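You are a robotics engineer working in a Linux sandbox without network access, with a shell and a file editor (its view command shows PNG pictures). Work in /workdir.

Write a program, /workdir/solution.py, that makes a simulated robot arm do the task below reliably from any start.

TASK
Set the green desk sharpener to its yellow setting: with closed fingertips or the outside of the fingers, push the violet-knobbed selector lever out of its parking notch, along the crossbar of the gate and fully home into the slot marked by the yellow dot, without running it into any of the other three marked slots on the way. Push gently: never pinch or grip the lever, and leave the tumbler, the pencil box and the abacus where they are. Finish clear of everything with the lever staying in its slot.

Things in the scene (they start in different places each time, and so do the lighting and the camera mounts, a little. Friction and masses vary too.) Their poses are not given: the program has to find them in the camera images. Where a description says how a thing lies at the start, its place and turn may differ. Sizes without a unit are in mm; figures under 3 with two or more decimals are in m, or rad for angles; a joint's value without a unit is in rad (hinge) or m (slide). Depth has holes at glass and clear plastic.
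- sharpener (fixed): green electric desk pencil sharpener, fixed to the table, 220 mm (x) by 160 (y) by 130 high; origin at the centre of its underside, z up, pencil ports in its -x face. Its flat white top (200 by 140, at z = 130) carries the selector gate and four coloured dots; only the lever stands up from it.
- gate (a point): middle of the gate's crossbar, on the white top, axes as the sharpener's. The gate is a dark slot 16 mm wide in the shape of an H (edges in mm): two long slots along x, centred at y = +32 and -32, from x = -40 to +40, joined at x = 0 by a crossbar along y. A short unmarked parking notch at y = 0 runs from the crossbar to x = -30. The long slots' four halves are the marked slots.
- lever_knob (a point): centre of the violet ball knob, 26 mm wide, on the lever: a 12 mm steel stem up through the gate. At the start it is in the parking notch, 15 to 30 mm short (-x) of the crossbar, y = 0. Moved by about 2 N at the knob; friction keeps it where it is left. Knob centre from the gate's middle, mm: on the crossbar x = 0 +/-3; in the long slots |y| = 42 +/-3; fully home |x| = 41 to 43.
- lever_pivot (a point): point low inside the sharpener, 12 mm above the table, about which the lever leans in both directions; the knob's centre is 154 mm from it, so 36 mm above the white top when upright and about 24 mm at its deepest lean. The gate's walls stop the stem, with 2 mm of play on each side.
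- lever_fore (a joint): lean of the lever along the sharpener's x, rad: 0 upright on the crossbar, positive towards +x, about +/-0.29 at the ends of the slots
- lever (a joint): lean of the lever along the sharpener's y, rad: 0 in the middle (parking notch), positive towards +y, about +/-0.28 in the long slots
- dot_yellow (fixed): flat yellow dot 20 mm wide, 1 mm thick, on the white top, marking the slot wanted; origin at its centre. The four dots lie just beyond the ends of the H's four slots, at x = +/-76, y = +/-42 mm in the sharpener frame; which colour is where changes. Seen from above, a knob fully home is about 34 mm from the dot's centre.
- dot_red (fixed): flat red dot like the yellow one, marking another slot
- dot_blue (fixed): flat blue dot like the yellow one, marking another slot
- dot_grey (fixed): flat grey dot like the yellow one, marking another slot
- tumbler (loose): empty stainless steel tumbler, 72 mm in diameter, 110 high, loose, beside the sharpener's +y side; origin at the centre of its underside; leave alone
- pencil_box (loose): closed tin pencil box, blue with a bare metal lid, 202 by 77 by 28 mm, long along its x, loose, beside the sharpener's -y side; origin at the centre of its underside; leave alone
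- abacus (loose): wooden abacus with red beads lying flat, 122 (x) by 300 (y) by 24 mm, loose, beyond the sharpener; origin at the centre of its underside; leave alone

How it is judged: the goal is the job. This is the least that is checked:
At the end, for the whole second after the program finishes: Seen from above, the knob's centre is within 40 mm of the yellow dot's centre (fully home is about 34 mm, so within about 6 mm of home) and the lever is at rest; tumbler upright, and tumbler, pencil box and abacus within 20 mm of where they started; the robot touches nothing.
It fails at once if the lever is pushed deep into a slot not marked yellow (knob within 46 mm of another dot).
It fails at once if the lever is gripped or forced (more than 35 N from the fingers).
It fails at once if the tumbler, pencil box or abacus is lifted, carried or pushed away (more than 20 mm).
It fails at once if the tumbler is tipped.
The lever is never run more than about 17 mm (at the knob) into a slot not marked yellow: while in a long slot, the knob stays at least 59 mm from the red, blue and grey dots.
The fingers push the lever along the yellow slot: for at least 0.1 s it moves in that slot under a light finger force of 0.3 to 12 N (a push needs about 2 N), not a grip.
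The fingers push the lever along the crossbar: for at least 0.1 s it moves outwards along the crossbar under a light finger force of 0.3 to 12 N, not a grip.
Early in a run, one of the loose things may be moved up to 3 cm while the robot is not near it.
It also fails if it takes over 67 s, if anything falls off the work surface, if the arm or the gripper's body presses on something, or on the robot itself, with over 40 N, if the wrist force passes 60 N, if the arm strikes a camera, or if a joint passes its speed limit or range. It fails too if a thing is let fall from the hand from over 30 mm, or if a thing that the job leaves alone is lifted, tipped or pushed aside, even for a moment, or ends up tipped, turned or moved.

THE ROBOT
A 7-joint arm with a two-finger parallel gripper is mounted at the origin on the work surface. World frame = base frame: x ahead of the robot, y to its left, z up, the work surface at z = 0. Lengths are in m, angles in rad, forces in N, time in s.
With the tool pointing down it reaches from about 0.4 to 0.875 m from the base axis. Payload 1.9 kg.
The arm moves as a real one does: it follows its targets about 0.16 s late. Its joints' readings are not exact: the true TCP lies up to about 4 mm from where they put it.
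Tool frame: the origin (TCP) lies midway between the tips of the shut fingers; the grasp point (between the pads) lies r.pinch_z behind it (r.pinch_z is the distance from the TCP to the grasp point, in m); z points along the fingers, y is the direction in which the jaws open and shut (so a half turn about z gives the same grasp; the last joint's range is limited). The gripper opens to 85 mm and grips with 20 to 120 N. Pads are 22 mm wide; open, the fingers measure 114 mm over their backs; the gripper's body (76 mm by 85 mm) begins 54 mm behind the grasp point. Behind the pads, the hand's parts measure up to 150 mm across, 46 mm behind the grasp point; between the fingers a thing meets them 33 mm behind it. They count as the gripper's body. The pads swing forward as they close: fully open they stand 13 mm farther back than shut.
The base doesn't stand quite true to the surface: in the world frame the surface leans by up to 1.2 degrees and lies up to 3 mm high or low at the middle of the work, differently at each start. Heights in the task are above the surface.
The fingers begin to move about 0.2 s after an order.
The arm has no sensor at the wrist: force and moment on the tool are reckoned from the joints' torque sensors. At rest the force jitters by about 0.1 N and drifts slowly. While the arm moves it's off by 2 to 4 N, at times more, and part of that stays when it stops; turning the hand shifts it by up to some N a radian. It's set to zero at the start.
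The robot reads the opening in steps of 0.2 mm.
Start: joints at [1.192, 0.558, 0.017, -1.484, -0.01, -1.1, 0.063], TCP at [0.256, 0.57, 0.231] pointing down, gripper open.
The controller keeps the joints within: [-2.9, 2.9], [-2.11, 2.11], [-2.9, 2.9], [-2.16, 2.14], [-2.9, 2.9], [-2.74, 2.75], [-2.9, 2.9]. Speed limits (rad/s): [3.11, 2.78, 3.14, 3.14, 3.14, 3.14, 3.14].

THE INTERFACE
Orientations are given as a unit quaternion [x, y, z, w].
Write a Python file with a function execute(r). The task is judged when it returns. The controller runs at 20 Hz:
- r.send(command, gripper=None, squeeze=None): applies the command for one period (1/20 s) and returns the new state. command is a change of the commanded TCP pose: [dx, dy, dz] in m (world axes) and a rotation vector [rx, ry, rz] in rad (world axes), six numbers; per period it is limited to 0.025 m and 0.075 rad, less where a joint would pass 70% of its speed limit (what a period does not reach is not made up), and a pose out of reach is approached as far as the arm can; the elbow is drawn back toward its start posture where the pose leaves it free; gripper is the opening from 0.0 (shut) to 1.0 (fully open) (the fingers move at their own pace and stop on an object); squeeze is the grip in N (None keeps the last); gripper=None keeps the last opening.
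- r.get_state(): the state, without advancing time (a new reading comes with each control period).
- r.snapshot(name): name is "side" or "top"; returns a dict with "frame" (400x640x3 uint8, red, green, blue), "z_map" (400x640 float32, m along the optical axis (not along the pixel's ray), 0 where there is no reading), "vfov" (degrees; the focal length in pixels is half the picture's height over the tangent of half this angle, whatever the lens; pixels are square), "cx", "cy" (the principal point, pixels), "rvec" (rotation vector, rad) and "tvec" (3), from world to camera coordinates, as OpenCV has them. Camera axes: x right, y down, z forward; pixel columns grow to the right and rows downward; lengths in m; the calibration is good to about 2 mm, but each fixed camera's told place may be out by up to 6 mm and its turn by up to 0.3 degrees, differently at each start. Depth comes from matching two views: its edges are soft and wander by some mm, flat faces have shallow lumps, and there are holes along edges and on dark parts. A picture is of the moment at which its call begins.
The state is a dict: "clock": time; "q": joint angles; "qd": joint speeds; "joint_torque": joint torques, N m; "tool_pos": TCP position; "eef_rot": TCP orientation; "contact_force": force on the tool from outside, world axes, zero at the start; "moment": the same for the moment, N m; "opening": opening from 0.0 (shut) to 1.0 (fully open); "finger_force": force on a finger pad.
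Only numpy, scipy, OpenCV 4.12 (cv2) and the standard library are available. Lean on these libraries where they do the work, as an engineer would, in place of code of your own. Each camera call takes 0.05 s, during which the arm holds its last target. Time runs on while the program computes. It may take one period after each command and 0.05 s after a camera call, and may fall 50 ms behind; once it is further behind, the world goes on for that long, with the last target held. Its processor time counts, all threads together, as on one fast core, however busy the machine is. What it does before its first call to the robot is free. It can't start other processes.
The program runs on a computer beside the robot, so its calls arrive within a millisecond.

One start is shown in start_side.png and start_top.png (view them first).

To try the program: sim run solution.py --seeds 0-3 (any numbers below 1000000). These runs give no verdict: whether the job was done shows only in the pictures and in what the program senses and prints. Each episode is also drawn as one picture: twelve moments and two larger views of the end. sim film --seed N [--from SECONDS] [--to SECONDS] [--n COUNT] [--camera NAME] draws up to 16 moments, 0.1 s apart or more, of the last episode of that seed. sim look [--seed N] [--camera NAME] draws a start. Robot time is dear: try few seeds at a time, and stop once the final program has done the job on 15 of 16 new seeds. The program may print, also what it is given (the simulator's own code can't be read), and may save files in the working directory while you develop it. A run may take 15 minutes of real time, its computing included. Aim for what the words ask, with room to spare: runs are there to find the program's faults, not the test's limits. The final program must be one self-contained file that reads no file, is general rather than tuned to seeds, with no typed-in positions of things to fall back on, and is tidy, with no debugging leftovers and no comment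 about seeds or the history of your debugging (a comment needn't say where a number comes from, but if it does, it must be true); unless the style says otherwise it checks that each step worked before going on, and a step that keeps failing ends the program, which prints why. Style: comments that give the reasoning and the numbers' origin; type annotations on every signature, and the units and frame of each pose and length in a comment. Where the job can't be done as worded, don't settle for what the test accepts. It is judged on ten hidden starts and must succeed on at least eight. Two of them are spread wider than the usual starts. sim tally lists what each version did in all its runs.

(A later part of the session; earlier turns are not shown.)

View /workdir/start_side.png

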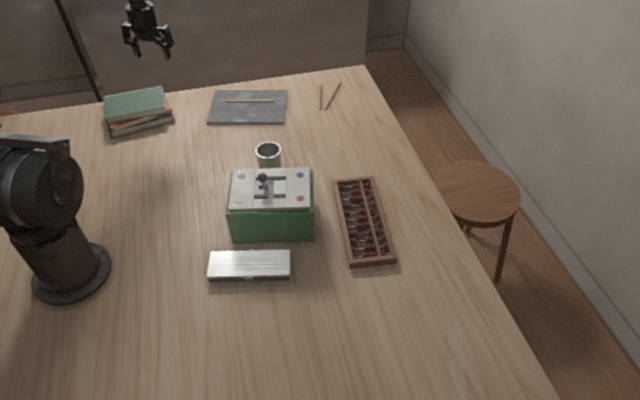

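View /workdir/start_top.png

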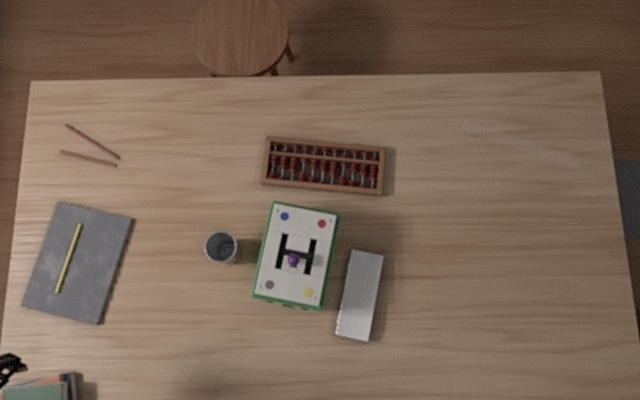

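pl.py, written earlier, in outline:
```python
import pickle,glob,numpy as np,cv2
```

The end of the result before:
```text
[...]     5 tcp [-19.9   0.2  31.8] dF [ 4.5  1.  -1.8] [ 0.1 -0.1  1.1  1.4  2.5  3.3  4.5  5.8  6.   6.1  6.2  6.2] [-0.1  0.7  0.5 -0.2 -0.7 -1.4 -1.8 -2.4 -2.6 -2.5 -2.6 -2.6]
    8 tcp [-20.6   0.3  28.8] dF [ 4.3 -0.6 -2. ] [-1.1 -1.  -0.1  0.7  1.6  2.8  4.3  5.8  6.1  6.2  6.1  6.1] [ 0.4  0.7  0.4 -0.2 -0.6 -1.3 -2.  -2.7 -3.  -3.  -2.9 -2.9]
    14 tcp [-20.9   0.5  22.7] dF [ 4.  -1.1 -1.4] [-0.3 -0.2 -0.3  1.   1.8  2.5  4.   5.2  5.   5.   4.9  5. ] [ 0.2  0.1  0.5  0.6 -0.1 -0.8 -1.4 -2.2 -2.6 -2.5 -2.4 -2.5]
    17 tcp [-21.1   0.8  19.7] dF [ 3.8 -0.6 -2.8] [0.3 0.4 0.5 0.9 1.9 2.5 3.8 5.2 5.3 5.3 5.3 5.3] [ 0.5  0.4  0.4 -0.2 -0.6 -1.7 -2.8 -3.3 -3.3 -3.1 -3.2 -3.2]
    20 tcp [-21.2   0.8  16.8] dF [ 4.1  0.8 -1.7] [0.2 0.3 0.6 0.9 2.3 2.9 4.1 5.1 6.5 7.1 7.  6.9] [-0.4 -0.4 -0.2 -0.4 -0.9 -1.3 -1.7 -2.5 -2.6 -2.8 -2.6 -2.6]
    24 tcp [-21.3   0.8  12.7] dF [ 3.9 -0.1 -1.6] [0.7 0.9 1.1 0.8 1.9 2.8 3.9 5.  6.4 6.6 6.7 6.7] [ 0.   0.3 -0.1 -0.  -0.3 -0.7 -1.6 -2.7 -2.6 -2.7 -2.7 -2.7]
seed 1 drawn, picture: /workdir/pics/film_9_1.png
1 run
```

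```bash
cd /workdir; cat > solution.py <<'E'
"""Set the desk sharpener's selector lever to the slot marked by the yellow dot.

The way through the H gate is three straight legs, and each ends at a wall:
out of the notch to the crossbar's far wall, along the crossbar to the long
slot's outer wall, and along that slot to its end. The gate leaves the knob only
3 mm of play, less than the cameras and the arm may disagree by, so each leg is
ended by feeling its wall. The arm then swings aside and the top camera checks
the knob against the gate, a measure in which the camera's own error cancels.
The knob is pushed with the flat back of one finger, the gripper being shut.

The loose things are all lower than the sharpener's top and the hand never goes
below that top, so they need not be found.

Units: m, rad, N, s. Frames: "world" is the robot's base frame; "gate" has its
origin at the middle of the crossbar, on the white top, with the sharpener's axes.
"""
from __future__ import annotations

from dataclasses import dataclass
from typing import Any

import cv2
import numpy as np
from scipy.ndimage import map_coordinates
from scipy.optimize import least_squares
from scipy.spatial.transform import Rotation

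X, Y, Z = np.eye(3)

# The sharpener, from the task's description (m; points in the gate frame).
TOP_HEIGHT = 0.130                    # white top above the table
TOP_SIZE = np.array([0.210, 0.150])   # between the white top's size and the body's
PIVOT = (0.012 - TOP_HEIGHT) * Z
LEVER_LENGTH = 0.154                  # pivot to the knob's centre
KNOB_RADIUS = 0.013
SLOT_X, SLOT_Y, SLOT_HALF_WIDTH = 0.040, 0.032, 0.008
DOT_X, DOT_Y, DOT_RADIUS = 0.076, 0.042, 0.010
# The knob's centre when the stem meets each leg's wall: the stem's place at the
# wall, carried up the leaning lever.
CROSSBAR_STOP, LONG_SLOT_STOP, HOME_STOP = 0.0026, 0.0424, 0.041
ARRIVED = 0.0025    # m short of a stop: within the gate's play, beyond the camera's 1 mm

# The pushes (m).
FINGER_BACK = 0.013   # TCP to the back of a shut finger, measured by touching the knob
REACH = FINGER_BACK + KNOB_RADIUS     # TCP to the knob's centre while they touch
TIP_BELOW_KNOB = 0.012  # on the flat of the finger's back, and 12 mm or more above the top
DOUBT = 0.010         # how far the cameras and the arm's readings may disagree
RUN_UP = DOUBT + 0.006  # gap between finger and knob as the hand comes down
TRAVEL_HEIGHT = 0.080   # TCP above the white top: 31 mm over the upright knob
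LOOK_ASIDE = 0.25     # swing about the base that takes the arm out of the top camera's way

# Speeds (m/s, rad/s). At a wall the force grows by about 4 N per mm commanded and
# the arm is 0.16 s late, so a wall is met at a creep.
TRAVEL_SPEED, VERTICAL_SPEED, PUSH_SPEED, CREEP_SPEED = 0.25, 0.06, 0.013, 0.004
TURN_SPEED = 0.8
PERIOD = 0.05         # s

# Forces (N), always as changes: the reading's offset reaches 12 N as the hand turns.
WALL_RISES = (2.5, 5.0, 6.0)  # per try; later ones exceed the step of first meeting the knob
BUMP_RISE = 6.0       # a sudden rise that the lever's friction does not explain
FORCE_LIMIT = 12.0    # any change at all during a push or a descent
LAST_START = 55.0     # s; a push and its check take up to 12 s of the 67 allowed


class Failure(Exception):
    """A step did not work; the message says why."""


@dataclass
class Frame:
    """Pose of the gate frame in the world frame."""

    rot: np.ndarray      # 3x3; its columns are the gate's axes
    origin: np.ndarray   # m

    def to_world(self, points: np.ndarray) -> np.ndarray:
        """Gate-frame points (m) in the world frame."""
        return points @ self.rot.T + self.origin

    def from_world(self, points: np.ndarray) -> np.ndarray:
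        """World points (m) in the gate frame."""
        return (points - self.origin) @ self.rot


@dataclass
class Leg:
    """One straight push, in the gate frame."""

    name: str
    direction: np.ndarray   # unit vector
    stop: float             # m; the knob's centre along `direction` at the leg's wall


def unit(vector: np.ndarray) -> np.ndarray:
    """The vector scaled to length 1."""
    return vector / np.linalg.norm(vector)


# ---------------------------------------------------------------- seeing

class View:
    """A few pictures from one camera, averaged against noise, and its geometry."""

    def __init__(self, r: Any, camera: str) -> None:
        shots = [r.snapshot(camera) for _ in range(3)]
        shot = shots[0]
        self.camera = camera
        self.rgb = np.mean([s["frame"] for s in shots], axis=0, dtype=np.float32)
        depths = np.stack([s["z_map"] for s in shots])   # m along the optical axis
        self.depth = np.where((depths > 0).all(axis=0), depths.mean(axis=0), np.nan)
        self.focal = self.rgb.shape[0] / 2 / np.tan(np.radians(shot["vfov"]) / 2)   # px
        self.centre = np.array([shot["cx"], shot["cy"]])                            # px
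        self.rot = Rotation.from_rotvec(shot["rvec"]).as_matrix()   # world to camera
        self.eye = -self.rot.T @ shot["tvec"]                       # m, world
        self.pixels = np.dstack(np.indices(self.depth.shape)[::-1])  # (column, row)

    def project(self, points: np.ndarray) -> np.ndarray:
        """Pixels (column, row) of world points (m)."""
        local = (points - self.eye) @ self.rot.T
        return local[..., :2] / local[..., 2:] * self.focal + self.centre

    def rays(self, pixels: np.ndarray) -> np.ndarray:
        """World directions through pixels, of length 1 along the optical axis."""
        xy = (pixels - self.centre) / self.focal
        return np.concatenate([xy, np.ones_like(xy[..., :1])], axis=-1) @ self.rot

    def colours(self, points: np.ndarray) -> np.ndarray:
        """RGB seen at a 2-D grid of world points (m)."""
        return cv2.remap(self.rgb, self.project(points).astype(np.float32), None, cv2.INTER_LINEAR)


def find_top(view: View) -> Frame:
    """The gate's world pose from depth, to some mm and but for a half turn."""
    cloud = view.eye + view.rays(view.pixels) * view.depth[..., None]   # m, world
    # The table leans in the world frame, so heights are taken from its fitted plane.
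    low = cloud[::4, ::4].reshape(-1, 3)
    low = low[(np.abs(low[:, 2]) < 0.03) & (np.hypot(low[:, 0], low[:, 1]) < 1.0)]
    design = np.c_[low[:, :2], np.ones(len(low))]
    plane = least_squares(lambda p: design @ p - low[:, 2], np.zeros(3),
                          loss="cauchy", f_scale=0.002).x
    height = cloud[..., 2] - cloud[..., :2] @ plane[:2] - plane[2]
    up = unit(np.r_[-plane[:2], 1.0])

    # A band of 12 mm takes in the depth's lumps but not the tumbler's rim, 20 mm lower.
    level = (np.abs(height - TOP_HEIGHT) < 0.012).astype(np.uint8)
    level = cv2.morphologyEx(level, cv2.MORPH_OPEN, np.ones((3, 3), np.uint8))
    _, labels, stats, _ = cv2.connectedComponentsWithStats(level)
    for label in 1 + np.argsort(-stats[1:, cv2.CC_STAT_AREA])[:5]:
        middle, size, degrees = cv2.minAreaRect(cloud[labels == label, :2].astype(np.float32))
        if np.abs(np.sort(size)[::-1] - TOP_SIZE).max() < 0.03:
            yaw = np.radians(degrees if size[0] > size[1] else degrees + 90)
            across = unit(np.cross(up, [np.cos(yaw), np.sin(yaw), 0.0]))
            return Frame(np.c_[np.cross(across, up), across, up],
                         np.array([*middle, plane @ [*middle, 1.0] + TOP_HEIGHT]))
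    raise Failure(f"the {view.camera} camera shows no top of the sharpener's size")


def knob_pixel(view: View, gate: Frame) -> np.ndarray:
    """Pixel (column, row) of the knob's centre."""
    upright = gate.to_world(PIVOT + LEVER_LENGTH * Z)            # m, world
    scale = view.focal / np.linalg.norm(upright - view.eye)      # px per m at the knob
    # The knob strays at most 60 mm from upright. Only violet has both more red and
    # more blue than green; the median is the light's tint on the white top.
    near = np.linalg.norm(view.pixels - view.project(upright), axis=-1) < 0.075 * scale
    red, green, blue = cv2.split(view.rgb)
    violet = cv2.GaussianBlur(np.minimum(red, blue) - green, (0, 0), 1.5)[near]
    if violet.size == 0 or violet.max() - np.median(violet) < 8:   # the knob gives 15 to 35
        raise Failure(f"the {view.camera} camera does not show the violet knob")

    # The colour's peak leans towards the lit side, so the centre is taken from the
    # outline: the circle of the ball's size with an edge along most of it. The
    # root keeps a few strong edges, such as a slot's, from outvoting the rest.
    shifts = np.mgrid[-2.5:2.55:0.1, -2.5:2.55:0.1].reshape(2, -1).T   # px
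    centres = view.pixels[near][violet.argmax()] + shifts
    angles = np.linspace(0, 2 * np.pi, 48, endpoint=False)
    ring = np.c_[np.cos(angles), np.sin(angles)]
    inside, outside = (
        map_coordinates(green, (centres[:, None] + ring * (KNOB_RADIUS * scale + px)).T[::-1], order=1)
        for px in (-0.8, 0.8))
    return centres[np.sqrt(np.abs(outside - inside) + 1).sum(axis=0).argmax()]


def find_knob(view: View, gate: Frame) -> np.ndarray:
    """The knob's centre (m, gate): where its ray meets the sphere about the pivot."""
    ray = unit(view.rays(knob_pixel(view, gate)) @ gate.rot)
    eye = gate.from_world(view.eye) - PIVOT
    closest = eye - (eye @ ray) * ray
    return PIVOT + closest - ray * np.sqrt(LEVER_LENGTH ** 2 - closest @ closest)


def align_gate(view: View, gate: Frame) -> Frame:
    """Refine the gate's world pose by matching a drawing of the H and the dots."""
    pitch, half = 0.001, np.array([92, 60])   # m per px and px; the drawing stays on the white
    y, x = np.mgrid[-half[1]:half[1] + 1, -half[0]:half[0] + 1] * pitch
    grid = np.dstack([x, y, np.zeros_like(x)])   # m, gate
    # Distances (m) outside the H and the dots give edges as soft as the camera's 4 mm.
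    to_slots = np.maximum(abs(x) - SLOT_X, abs(abs(y) - SLOT_Y) - SLOT_HALF_WIDTH)
    to_crossbar = np.maximum(abs(x) - SLOT_HALF_WIDTH, abs(y) - SLOT_Y)
    to_dots = np.hypot(abs(x) - DOT_X, abs(y) - DOT_Y) - DOT_RADIUS
    drawing = (np.clip(0.5 + np.minimum(to_slots, to_crossbar) / 0.004, 0, 1)
               - 0.5 * np.clip(0.5 - to_dots / 0.004, 0, 1)).astype(np.float32)

    # The knob hides the notch, and both are left out: 8 px is the ball and its blur.
    points = gate.to_world(grid)
    clear = np.linalg.norm(view.project(points) - knob_pixel(view, gate), axis=-1) > 8
    try:
        # In its darkest channel every dot, the yellow one too, stands out from white.
        match, warp = cv2.findTransformECC(
            drawing, view.colours(points).min(axis=-1), np.eye(2, 3, dtype=np.float32),
            cv2.MOTION_EUCLIDEAN, (cv2.TERM_CRITERIA_COUNT | cv2.TERM_CRITERIA_EPS, 100, 1e-6),
            clear.astype(np.uint8), 5)
    except cv2.error as error:
        raise Failure("the gate's H was not found on the sharpener's top") from error
    if match < 0.75:   # a clear view correlates at about 0.95
        raise Failure(f"the gate's H matches the picture poorly ({match:.2f})")
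    turn = Rotation.from_rotvec(np.arctan2(warp[1, 0], warp[0, 0]) * Z).as_matrix()
    return Frame(gate.rot @ turn, gate.to_world(np.r_[(warp @ [*half, 1] - half) * pitch, 0.0]))


def find_yellow_dot(view: View, gate: Frame) -> np.ndarray:
    """The yellow dot's centre (m, gate)."""
    dots = np.array([[x, y, 0.0] for x in (-DOT_X, DOT_X) for y in (-DOT_Y, DOT_Y)])
    patch = np.mgrid[-4:5:2, -4:5:2, 0:1].reshape(3, -1).T / 1000   # m, well inside a dot
    rgb = view.colours(gate.to_world(dots[:, None] + patch)).mean(axis=1)
    # Only yellow has both more red and more green than blue: about 0.28 against 0.02.
    yellowness = (rgb[:, :2].min(axis=1) - rgb[:, 2]) / rgb.max(axis=1)
    second, best = np.argsort(yellowness)[-2:]
    if yellowness[best] - yellowness[second] < 0.08:
        raise Failure("no dot is clearly the yellow one")
    return dots[best]


def survey(r: Any) -> tuple[Frame, np.ndarray, np.ndarray]:
    """The gate's world pose by the top camera; the knob and the yellow dot (m, gate)."""
    for _ in range(3):
        view = View(r, "top")
        try:
            gate = align_gate(view, find_top(view))
            # The H looks the same after a half turn; the parked knob marks its -x side.
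            if find_knob(view, gate)[0] > 0:
                gate = Frame(gate.rot * [-1, -1, 1], gate.origin)
            knob = find_knob(view, gate)
            if not (-0.040 < knob[0] < -0.008 and abs(knob[1]) < 0.006):
                raise Failure("the knob is not seen in the parking notch")
            return gate, knob, find_yellow_dot(view, gate)
        except Failure as failure:
            last = failure
    raise last


def average_with_side(r: Any, gate: Frame, knob: np.ndarray) -> Frame:
    """The gate's world pose averaged over both cameras, whose errors are independent.

    `gate` is the top camera's pose and `knob` the knob's centre (m, gate).
    """
    view = View(r, "side")
    try:
        side = Frame(gate.rot, find_top(view).origin)
        ray = view.rays(knob_pixel(view, side)) @ side.rot
    except Failure as failure:
        print(f"Going by the top camera alone: {failure}.")
        return gate
    # Depth gives the top's height; the knob's ray places it more sharply than its outline.
    eye = side.from_world(view.eye)
    origin = side.to_world(eye + ray * (knob[2] - eye[2]) / ray[2] - knob)   # m, world
    if np.linalg.norm(origin - gate.origin) > 0.03:   # more than both cameras' errors together
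        print("Going by the top camera alone: the side camera disagrees with it.")
        return gate
    return Frame(gate.rot, (origin + gate.origin) / 2)


# ---------------------------------------------------------------- moving

class Arm:
    """Keeps the commanded TCP pose (world) and moves it, with the fingers shut."""

    def __init__(self, r: Any) -> None:
        self.r = r
        self.state = r.get_state()
        self.target = self.position                                  # m, world
        self.attitude = Rotation.from_quat(self.state["eef_rot"])    # tool to world

    @property
    def position(self) -> np.ndarray:
        """The measured TCP (m, world)."""
        return np.array(self.state["tool_pos"])

    @property
    def force(self) -> np.ndarray:
        """Force on the tool (N, world), with a wandering offset."""
        return np.array(self.state["contact_force"])

    def step(self, shift: np.ndarray, turn: np.ndarray | None = None) -> None:
        """One period: shift (m, world) and turn (rotation vector, world) the target."""
        turn = np.zeros(3) if turn is None else turn
        self.state = self.r.send(np.r_[shift, turn], gripper=0.0, squeeze=20.0)
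        self.target = self.target + shift
        self.attitude = Rotation.from_rotvec(turn) * self.attitude

    def wait(self, periods: int) -> None:
        """Hold the target."""
        for _ in range(periods):
            self.step(np.zeros(3))

    def glide(self, goal: np.ndarray, speed: float, attitude: Rotation | None = None,
              guarded: bool = False) -> None:
        """Ease the target straight to `goal` (m, world) at a mean `speed` (m/s)."""
        shift = goal - self.target
        turn = np.zeros(3) if attitude is None else (attitude * self.attitude.inv()).as_rotvec()
        duration = max(np.linalg.norm(shift) / speed, np.linalg.norm(turn) / TURN_SPEED, 0.2)
        phases = np.linspace(0, np.pi, int(np.ceil(duration / PERIOD)) + 1)
        unloaded = self.force
        for share in -np.diff(np.cos(phases)) / 2:
            self.step(shift * share, turn * share)
            if guarded and np.linalg.norm(self.force - unloaded) > FORCE_LIMIT:
                raise Failure("the hand met something on its way down")

    def travel(self, goal: np.ndarray, attitude: Rotation) -> None:
        """Go to `goal` (m, world) through free space and check the arrival."""
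        for _ in range(3):
            self.glide(goal, TRAVEL_SPEED, attitude)
            self.wait(5)   # the arm's lag
            actual = Rotation.from_quat(self.state["eef_rot"])
            # Joint friction leaves up to 4 mm; more means that commands were cut short.
            if (np.linalg.norm(self.position - goal) < 0.007
                    and (attitude * actual.inv()).magnitude() < 0.04):
                return
            self.target, self.attitude = self.position, actual
        raise Failure(f"the arm does not reach {np.round(goal, 3)} m")

    def rise(self, gate: Frame) -> None:
        """Go straight up from the white top to the travel height."""
        lift = max(TRAVEL_HEIGHT - gate.from_world(self.target)[2], 0.0)
        self.glide(self.target + gate.rot @ Z * lift, 2 * VERTICAL_SPEED)


def pushing_attitude(arm: Arm, gate: Frame, direction: np.ndarray) -> Rotation:
    """Tool attitude (world) square to the top, a finger's back facing `direction` (gate)."""
    down, back = -gate.rot @ Z, gate.rot @ direction
    # Either finger will do. The last joint is mid-range when the tool's x points away
    # from the base; heading between that and the present attitude also keeps the turn short.
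    preferred = unit(gate.origin * [1, 1, 0]) + arm.attitude.apply(X)
    if np.cross(back, down) @ preferred < 0:
        back = -back
    return Rotation.from_matrix(np.c_[np.cross(back, down), back, down])


def push_to_wall(arm: Arm, heading: np.ndarray, distance: float, wall_rise: float) -> bool:
    """Push along `heading` (unit, world) to a wall expected `distance` (m) ahead.

    Returns whether a wall was felt. The lever's friction is a steady load, while a
    wall makes the force climb by `wall_rise` (N) and holds the TCP back as well,
    which tells it from the wander of the force reading.
    """
    unloaded = arm.force
    loads: list[float] = []    # N against the heading, per period
    places: list[float] = []   # m; the measured TCP along the heading, per period
    sent, crept = 0.0, 0
    while sent < distance + DOUBT:
        creeping = sent > distance - DOUBT
        advance = (CREEP_SPEED if creeping else PUSH_SPEED) * PERIOD
        arm.step(heading * advance)
        sent += advance
        crept += creeping
        loads.append(-arm.force @ heading)
        places.append(arm.position @ heading)
        if np.linalg.norm(arm.force - unloaded) > FORCE_LIMIT:
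            return True
        if len(loads) < 14:
            continue
        rise = loads[-1] - np.median(loads[-14:-5])   # over the load about 0.5 s ago
        held_back = places[-1] - places[-4] < 0.7 * 3 * advance
        # The finer test waits until the load it compares with was met at the creep.
        if rise > BUMP_RISE or (crept > 9 and held_back and rise > wall_rise):
            return True
    return False


def push_leg(arm: Arm, gate: Frame, knob: np.ndarray, leg: Leg,
             wall_rise: float) -> tuple[np.ndarray, bool]:
    """Come down behind the knob (m, gate), push it along the leg and lift off.

    Returns the TCP (m, gate) at the end of the push and whether a wall was felt.
    """
    way = leg.stop - knob @ leg.direction   # m left for the knob to go
    end = knob + leg.direction * way        # m, gate
    # The knob sinks as the lever leans; the push is level, set for its lowest point.
    lowest = min(knob[2], PIVOT[2] + np.sqrt(LEVER_LENGTH ** 2 - end[:2] @ end[:2]))
    behind = (knob - leg.direction * (REACH + RUN_UP))[:2]   # m, gate
    heading = gate.rot @ leg.direction

    arm.travel(gate.to_world(np.r_[behind, TRAVEL_HEIGHT]), pushing_attitude(arm, gate, leg.direction))
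    if arm.state["opening"] > 0.05:
        raise Failure("the fingers did not shut")
    try:
        arm.glide(gate.to_world(np.r_[behind, lowest - TIP_BELOW_KNOB]), VERTICAL_SPEED, guarded=True)
        arm.wait(3)
        felt = push_to_wall(arm, heading, RUN_UP + way, wall_rise)
        reached = gate.from_world(arm.position)
        # Joint friction swallows the first 3 mm of a reversal, so one sharp step takes
        # the load off. The finger must be clear before it rises, or it drags the knob.
        arm.step(-heading * 0.010)
        arm.wait(5)
    finally:
        arm.rise(gate)
    return reached, felt


def look_at_knob(r: Any, arm: Arm, seen: Frame) -> np.ndarray:
    """Swing the arm aside and measure the knob (m, gate); `seen` is the top camera's gate pose."""
    above = seen.to_world(TRAVEL_HEIGHT * Z)   # m, world
    # Towards +y, the side the arm came from; farther if it still hides the knob.
    for aside in (LOOK_ASIDE, 1.5 * LOOK_ASIDE):
        swing = Rotation.from_rotvec(aside / np.linalg.norm(above[:2]) * Z)
        arm.travel(swing.apply(above), arm.attitude)
        try:
            return find_knob(View(r, "top"), seen)
        except Failure as failure:
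            last = failure
    raise last


def set_lever(r: Any) -> None:
    """Do the three legs, checking each one with the camera and repeating it if need be."""
    seen, knob, dot = survey(r)                  # knob, dot: m, gate
    gate = average_with_side(r, seen, knob)      # the pose that the arm goes by
    arm = Arm(r)
    for leg in (Leg("out of the notch", X, CROSSBAR_STOP),
                Leg("along the crossbar", np.sign(dot[1]) * Y, LONG_SLOT_STOP),
                Leg("into the yellow slot", np.sign(dot[0]) * X, HOME_STOP)):
        for wall_rise in WALL_RISES:
            if arm.state["clock"] > LAST_START:
                raise Failure(f"no time is left to push the lever {leg.name}")
            reached, felt = push_leg(arm, gate, knob, leg, wall_rise)
            before, knob = knob, look_at_knob(r, arm, seen)
            print(f"Pushed {leg.name}: wall {'felt' if felt else 'not felt'}, "
                  f"knob at x = {knob[0] * 1000:.1f}, y = {knob[1] * 1000:.1f} mm.")
            # A knob that moved lies where the finger left it, which shows how far the arm
            # and the cameras disagree along this leg; later pushes allow for that.
            if (knob - before) @ leg.direction > ARRIVED:
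                error = (reached - knob) @ leg.direction + REACH   # m
                gate = Frame(gate.rot, gate.to_world(leg.direction * error))
            if leg.stop - knob @ leg.direction < ARRIVED:
                break
        else:
            raise Failure(f"the lever does not go all the way {leg.name}")
    gap = np.linalg.norm((knob - dot)[:2])   # m, seen from above
    if gap > 0.039:   # fully home is about 34 mm
        raise Failure(f"the knob ended {gap * 1000:.1f} mm from the yellow dot")
    print(f"The lever is home, {gap * 1000:.1f} mm from the yellow dot, and the arm is clear.")


def execute(r: Any) -> None:
    """Set the lever, or print why that could not be done."""
    try:
        set_lever(r)
    except Failure as failure:
        print(f"Stopped: {failure}.")
E
cat > off.py <<'E'
import pickle,glob,time,numpy as np, solution as S
np.set_printoptions(precision=1,suppress=True,linewidth=200)
class R:
    def __init__(s,d): s.d=d; s.i=0
    def snapshot(s,n): s.i+=1; return s.d[n][s.i%len(s.d[n])]
for fn in sorted(glob.glob('data/g_*')):
    r=R(pickle.load(open(fn,'rb'))); t=time.time()
    g,k,d=S.survey(r); a=S.average_with_side(r,g,k)
    print(fn,k*1e3,d*1e3,g.origin*1e3,(2*a.origin-g.origin)*1e3,round(time.time()-t,2))
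    f=fn.replace('g_','r1_')
    if glob.glob(f):
        sh=pickle.load(open(f,'rb'))[1]
        for k in('look0top','look1top'): print('   ',k,S.find_knob(S.View(R({'top':sh[k]}),'top'),g)*1e3)
E
python3 off.py
cat > devtail.py <<'E'

import pickle
_ex=execute
_ptw=push_to_wall
LOG=[];TAG=['']
def push_to_wall(arm,heading,distance,wall_rise):
    i=len(LOG); t0=arm.target.copy(); f=_ptw(arm,heading,distance,wall_rise)
    SEG.append((i,len(LOG),heading)); print('   over expected by %.1f mm, t=%.1f q7=%.2f'%(((arm.position-t0)@heading-distance)*1e3,arm.state['clock'],arm.state['q'][6])); return f
SEG=[]
class W:
    def __init__(s,r): s.r=r; s.shots=[]; s.get_state=r.get_state
    def snapshot(s,n):
        x=s.r.snapshot(n); s.shots.append((n,x)); return x
    def send(s,c,**k):
        st=s.r.send(c,**k); LOG.append((np.array(c),st)); return st
def execute(r):
    w=W(r); _ex(w)
    pickle.dump((LOG,SEG,w.shots),open('data/d_%.4f.pkl'%w.shots[0][1]['tvec'][0],'wb'))
E
cat solution.py devtail.py > dev.py
```

```text
data/g_-0.0230.pkl [-25.6  -0.3  33.9] [-76.  42.   0.] [ 533.7 -130.5  129.9] [ 535.4 -128.6  123.9] 0.18
data/g_-0.0235.pkl [-25.  -0.  34.] [-76. -42.   0.] [602.3  -4.9 128.1] [600.6  -5.6 132.6] 0.1
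data/g_-0.0310.pkl [-20.7  -0.   34.6] [-76.  42.   0.] [614.5  52.7 137.1] [608.2  55.2 129. ] 0.09
    look0top [ 2.1 -0.4 36. ]
    look1top [ 3.8 41.6 30.2]
data/g_-0.0748.pkl [-23.9  -0.   34.1] [ 76. -42.   0.] [578.  -14.6 132.1] [577.7 -18.2 135. ] 0.17
data/g_0.0068.pkl [-20.1   0.   34.7] [76. 42.  0.] [529.4 104.7 129.7] [534.1  96.4 124.5] 0.1
    look0top [ 1.2 -0.2 36. ]
    look1top [ 3.2 41.  30.4]
data/g_0.0379.pkl [-19.7   0.3  34.7] [ 76. -42.   0.] [521.2  43.8 135.3] [519.6  45.  131.5] 0.15
```

```bash
cd /workdir; rm data/r1*; sim run dev.py --seeds 2-5; cat > pd.py <<'E'
import pickle,glob,sys,os,numpy as np,cv2
from pl import plot
np.set_printoptions(precision=1,suppress=True,linewidth=250)
rows=[]
for fn in sorted(glob.glob('data/d_*'),key=os.path.getmtime)[-int(sys.argv[1]):]:
    log,seg,_=pickle.load(open(fn,'rb')); row=[]
    F=np.array([l[1]['contact_force'] for l in log]); P=np.array([l[1]['tool_pos'] for l in log])
    for a,b,d in seg:
        R=np.c_[d,np.cross([0,0,1],d),[0,0,1]]
        f=-(F[a:b+25]-F[a-1])@R; v=np.diff(P[a-1:b+25]@d)*200
        row.append(plot(list(f.T)+[np.clip(v*10,-6,20)*.5],-8,14,title=fn+' n=%d'%(b-a),step=2,h=260))
        print(fn,f[b-a-6:b-a+6,0],'desc',np.linalg.norm(F[a-26:a]-F[a-27],axis=1).max().round(1),'pre',np.linalg.norm(f[:b-a-5],axis=1).max().round(1))
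    rows.append(np.hstack((row+[row[0]*0]*3)[:3]))
cv2.imwrite('a.png',np.vstack(rows[-5:]))
E
python3 pd.py 4
```

View /workdir/a.png

```text
seed 2: ran (36.03 s, 0.07 s of it while the program computed)
  peaks (forces smoothed over 0.04 s; joint_speed as a share of its limit): {'wrist_N': 7.85, 'joint_speed': 0.49}
  printed:
       over expected by -3.1 mm, t=8.1 q7=-1.22
    Pushed out of the notch: wall felt, knob at x = 1.1, y = -0.4 mm.
       over expected by 1.6 mm, t=20.7 q7=0.31
    Pushed along the crossbar: wall felt, knob at x = 3.3, y = -40.0 mm.
       over expected by -1.2 mm, t=32.3 q7=-1.30
    Pushed into the yellow slot: wall felt, knob at x = 41.4, y = -41.9 mm.
    The lever is home, 34.6 mm from the yellow dot, and the arm is clear.
seed 3: ran (41.26 s, 0.06 s of it while the program computed)
  peaks (forces smoothed over 0.04 s; joint_speed as a share of its limit): {'wrist_N': 6.44, 'joint_speed': 0.41}
  printed:
       over expected by 1.6 mm, t=10.4 q7=-2.06
    Pushed out of the notch: wall felt, knob at x = 1.3, y = -0.4 mm.
       over expected by 3.6 mm, t=23.4 q7=-0.43
    Pushed along the crossbar: wall felt, knob at x = 2.9, y = 39.2 mm.
       over expected by -3.1 mm, t=30.6 q7=-0.42
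    Pushed along the crossbar: wall felt, knob at x = 2.9, y = 39.0 mm.
       over expected by -3.0 mm, t=37.8 q7=-0.42
    Pushed along the crossbar: wall felt, knob at x = 2.9, y = 39.2 mm.
    Stopped: the lever does not go all the way along the crossbar.
seed 4: ran (39.75 s, 0.05 s of it while the program computed)
  peaks (forces smoothed over 0.04 s; joint_speed as a share of its limit): {'wrist_N': 7.87, 'joint_speed': 0.25}
  printed:
       over expected by 2.4 mm, t=10.1 q7=-0.88
    Pushed out of the notch: wall felt, knob at x = 1.8, y = 0.3 mm.
       over expected by -6.5 mm, t=20.6 q7=0.64
    Pushed along the crossbar: wall felt, knob at x = 3.6, y = -39.6 mm.
       over expected by -2.5 mm, t=28.4 q7=0.65
    Pushed along the crossbar: wall felt, knob at x = 3.6, y = -39.6 mm.
       over expected by -2.6 mm, t=36.1 q7=0.66
    Pushed along the crossbar: wall felt, knob at x = 3.6, y = -39.6 mm.
    Stopped: the lever does not go all the way along the crossbar.
seed 5: ran (40.23 s, 0.13 s of it while the program computed)
  peaks (forces smoothed over 0.04 s; joint_speed as a share of its limit): {'wrist_N': 7.89, 'joint_speed': 0.25}
  printed:
       over expected by 1.9 mm, t=10.1 q7=-1.05
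    Pushed out of the notch: wall felt, knob at x = 1.2, y = 0.5 mm.
       over expected by -3.2 mm, t=21.4 q7=0.48
    Pushed along the crossbar: wall felt, knob at x = 2.9, y = -39.6 mm.
       over expected by -2.6 mm, t=28.9 q7=0.49
    Pushed along the crossbar: wall felt, knob at x = 2.7, y = -39.7 mm.
       over expected by -2.5 mm, t=36.6 q7=0.49
    Pushed along the crossbar: wall felt, knob at x = 2.9, y = -39.6 mm.
    Stopped: the lever does not go all the way along the crossbar.
seed 2 drawn, picture: /workdir/pics/film_13_2.png
seed 3 drawn, picture: /workdir/pics/film_13_3.png
seed 4 drawn, picture: /workdir/pics/film_13_4.png
seed 5 drawn, picture: /workdir/pics/film_13_5.png
4 run
data/d_0.0379.pkl [ 4.   4.   4.6  5.   6.   6.8  7.4  7.3  6.2  1.   0.9 -1.3] desc 3.5 pre 7.8
data/d_0.0379.pkl [ 1.9  2.5  2.8  3.3  3.9  4.9  4.8  3.9  1.1 -1.2 -0.1 -0.4] desc 3.0 pre 6.1
data/d_0.0379.pkl [2.8 2.8 3.1 3.6 4.1 4.7 4.6 4.3 3.9 1.4 0.6 1.1] desc 4.5 pre 4.6
data/d_-0.0748.pkl [ 0.7  0.9  1.5  2.3  2.9  4.3  4.6  4.6  2.4 -0.2  0.5  0.7] desc 2.5 pre 5.5
data/d_-0.0748.pkl [ 3.3  4.   5.   5.3  5.4  6.1  6.2  4.9  2.5  1.1 -0.2 -0.1] desc 3.4 pre 5.4
data/d_-0.0748.pkl [4.6 5.2 6.1 6.9 7.8 8.3 8.7 8.6 8.2 4.9 2.9 0.9] desc 3.0 pre 4.8
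data/d_-0.0748.pkl [2.4 3.  4.1 5.  6.2 7.  7.5 7.7 7.7 7.3 5.  1.7] desc 3.8 pre 3.1
data/d_-0.0235.pkl [ 2.   2.3  2.8  3.4  4.1  5.   5.4  5.4  3.7 -1.3 -1.7 -1.4] desc 3.1 pre 5.0
data/d_-0.0235.pkl [1.8 1.8 2.6 3.1 3.7 4.4 4.8 4.2 2.6 0.9 0.3 0.1] desc 3.6 pre 4.3
data/d_-0.0235.pkl [2.4 3.2 3.7 4.1 5.  6.1 6.6 6.7 5.8 3.1 0.2 0.5] desc 3.9 pre 3.4
data/d_-0.0235.pkl [ 5.5  7.3  8.1  8.3  9.1 10.1 10.5 10.6  9.2  5.3  2.4  0.7] desc 3.3 pre 5.7
data/d_-0.0230.pkl [ 1.2  1.6  2.2  2.8  3.5  4.3  5.4  3.6  0.1 -1.3 -1.9 -1.3] desc 2.9 pre 6.1
data/d_-0.0230.pkl [ 1.1  1.4  1.9  2.3  3.3  4.1  4.5  4.6  1.  -0.3 -1.1 -2.4] desc 4.1 pre 5.9
data/d_-0.0230.pkl [ 0.7  1.4  2.1  3.2  3.9  5.1  5.   4.7  1.2 -0.9 -1.3 -1.3] desc 3.2 pre 3.2
data/d_-0.0230.pkl [ 1.5  2.1  3.2  4.1  5.3  6.4  7.   6.3 -0.4 -1.  -1.1 -1.1] desc 2.5 pre 2.2
```

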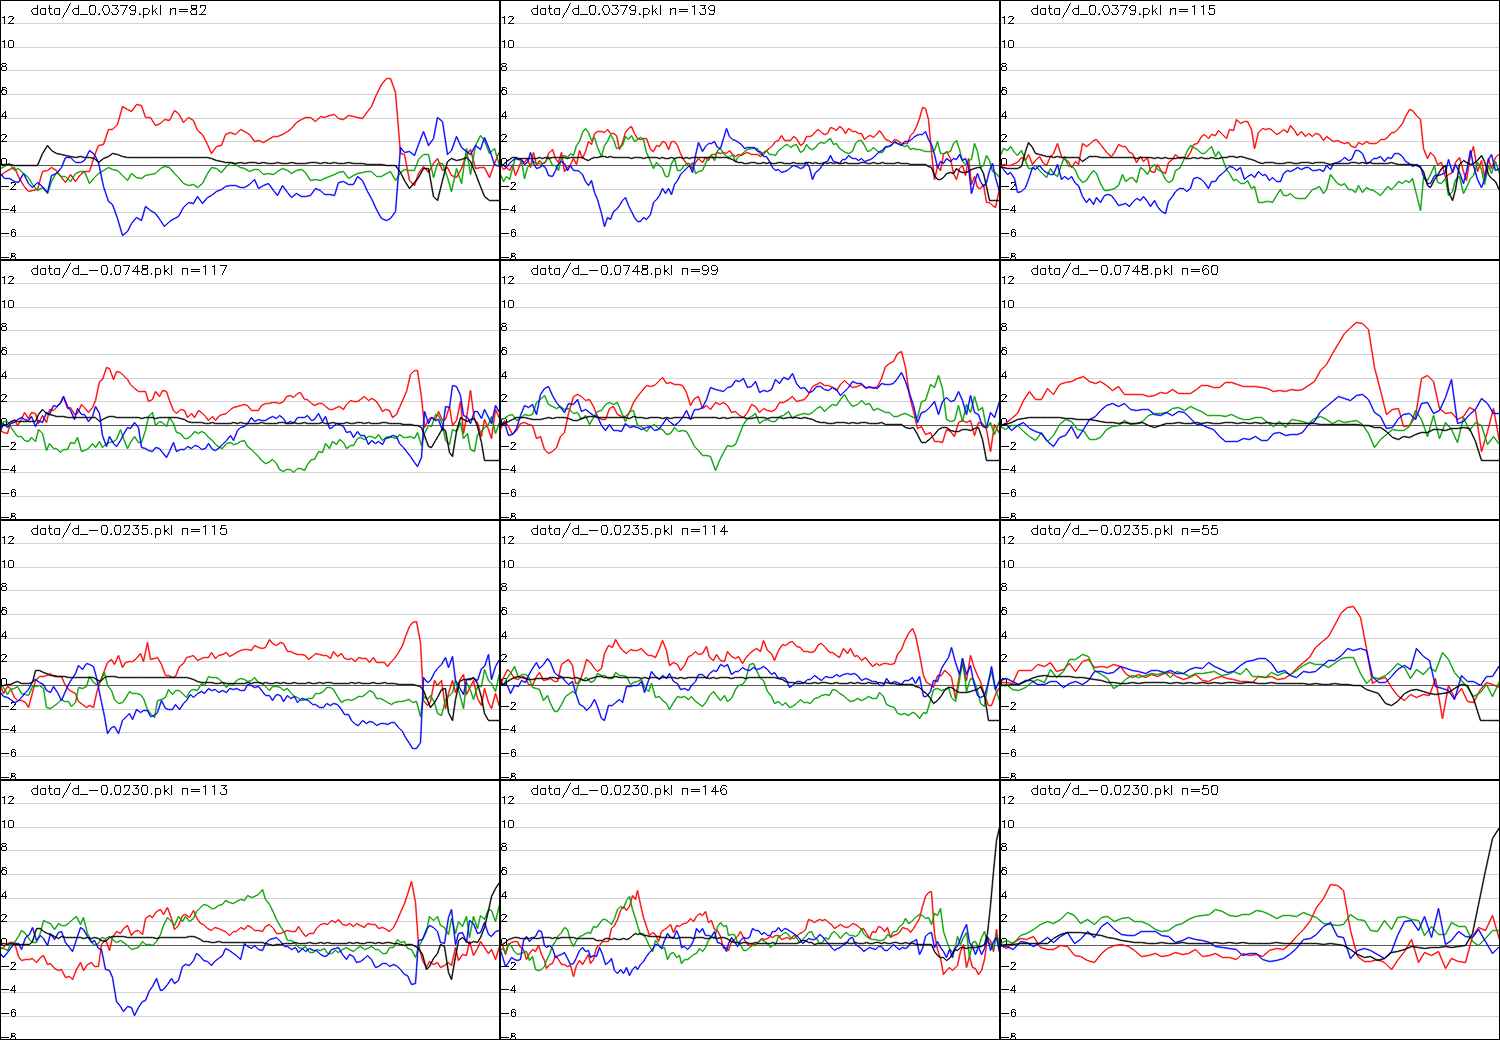

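```bash
cd /workdir; cat > k1.py <<'E'
import pickle,glob,os,sys,numpy as np,cv2, solution as S, base as B
np.set_printoptions(precision=1,suppress=True,linewidth=200)
class R:
    def __init__(s,l): s.l=l; s.i=-1
    def snapshot(s,n): s.i+=1; return s.l[s.i][1]
rows=[]
for fn in sorted(glob.glob('data/d_*'),key=os.path.getmtime)[-4:]:
    log,seg,shots=pickle.load(open(fn,'rb')); r=R(shots)
    g,k,d=S.survey(r); row=[]
    for i in [0,6,9,12]:
        r.i=i-1; v=S.View(r,'top'); k=S.find_knob(v,g)
        kc=B.knob(B.View([s[1] for s in shots[i:i+3]]),g)[0]
        P=g.from_world(v.eye+v.rays(v.pixels)*v.depth[...,None]); m=(np.linalg.norm(P[...,:2]-k[:2],axis=-1)<.02)&(P[...,2]>k[2]-.005)
        print(fn,i,'ring',k*1e3,'chroma',kc*1e3,'depth',P[m].mean(0)*1e3,P[m][:,2].max()*1e3)
        c=v.project(g.to_world(k)); u0,v0=(v.project(g.origin)-28).astype(int)
        im=cv2.resize(np.clip(v.rgb[v0:v0+56,u0:u0+56,::-1]*1.5,0,255).astype(np.uint8),None,fx=6,fy=6,interpolation=cv2.INTER_CUBIC)
        f=lambda p:tuple(np.rint((p-[u0,v0]+.5)*6-.5).astype(int))
        cv2.circle(im,f(c),int(6*.013*v.focal/np.linalg.norm(g.to_world(k)-v.eye)),(0,255,0),1)
        for sy in(1,-1):
            cv2.polylines(im,[np.array([f(v.project(g.to_world(np.array([x,sy*y,0])))) for x,y in((-.04,.024),(.04,.024),(.04,.04),(-.04,.04))])],True,(0,0,255),1)
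        row.append(im)
    rows.append(np.hstack(row))
cv2.imwrite('a.png',np.vstack(rows))
E
python3 k1.py
```

View /workdir/a.png

```text
data/d_0.0379.pkl 0 ring [-19.7   0.1  34.7] chroma [-20.2   1.6  34.7] depth [-21.5  -0.3  38.7] 46.154238494732226
data/d_0.0379.pkl 6 ring [ 1.1 -0.4 36. ] chroma [ 2.3  1.7 36. ] depth [ 3.1  2.9 40.3] 47.556744244303204
data/d_0.0379.pkl 9 ring [  3.3 -40.   30.7] chroma [  3.1 -39.3  30.9] depth [  2.9 -42.4  35.8] 43.43341936409188
data/d_0.0379.pkl 12 ring [ 41.4 -41.9  24.3] chroma [ 41.3 -40.2  24.8] depth [ 40.9 -39.7  29.7] 37.969319264598504
data/d_-0.0748.pkl 0 ring [-23.9  -0.   34.1] chroma [-25.4   1.4  33.9] depth [-25.1  -0.3  40. ] 49.60295142589004
data/d_-0.0748.pkl 6 ring [ 1.8  0.3 36. ] chroma [ 2.   1.6 36. ] depth [ 4.4 -0.6 41.4] 50.14752795786681
data/d_-0.0748.pkl 9 ring [  3.6 -39.6  30.8] chroma [  2.6 -39.5  30.8] depth [  6.6 -42.3  35.2] 42.38075932643352
data/d_-0.0748.pkl 12 ring [  3.6 -39.6  30.8] chroma [  2.6 -39.7  30.8] depth [  6.  -42.6  34.9] 42.777897045634134
data/d_-0.0235.pkl 0 ring [-24.9   0.3  34. ] chroma [-25.    1.3  34. ] depth [-28.4  -0.5  38.6] 45.82384066850273
data/d_-0.0235.pkl 6 ring [ 1.2  0.5 36. ] chroma [ 3.   1.5 36. ] depth [ 2.5 -1.8 41.8] 49.695346962994364
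data/d_-0.0235.pkl 9 ring [  2.9 -39.6  30.8] chroma [  3.6 -39.4  30.8] depth [  2.5 -40.6  34.7] 42.11004159620775
data/d_-0.0235.pkl 12 ring [  2.7 -39.7  30.8] chroma [  3.7 -39.5  30.8] depth [  1.9 -40.8  34.6] 40.40484495960746
data/d_-0.0230.pkl 0 ring [-25.3   0.1  33.9] chroma [-25.3   0.6  33.9] depth [-25.6  -2.8  39.2] 47.211401872121044
data/d_-0.0230.pkl 6 ring [ 1.3 -0.4 36. ] chroma [ 2.7 -0.1 36. ] depth [ 1.7 -0.4 41.2] 48.89273472134694
data/d_-0.0230.pkl 9 ring [ 2.9 39.2 30.9] chroma [ 2.5 40.5 30.6] depth [ 3.2 40.9 35.5] 42.690872878679194
data/d_-0.0230.pkl 12 ring [ 2.9 39.  30.9] chroma [ 2.5 40.5 30.5] depth [ 3.  41.5 35.9] 43.27398124358447
```

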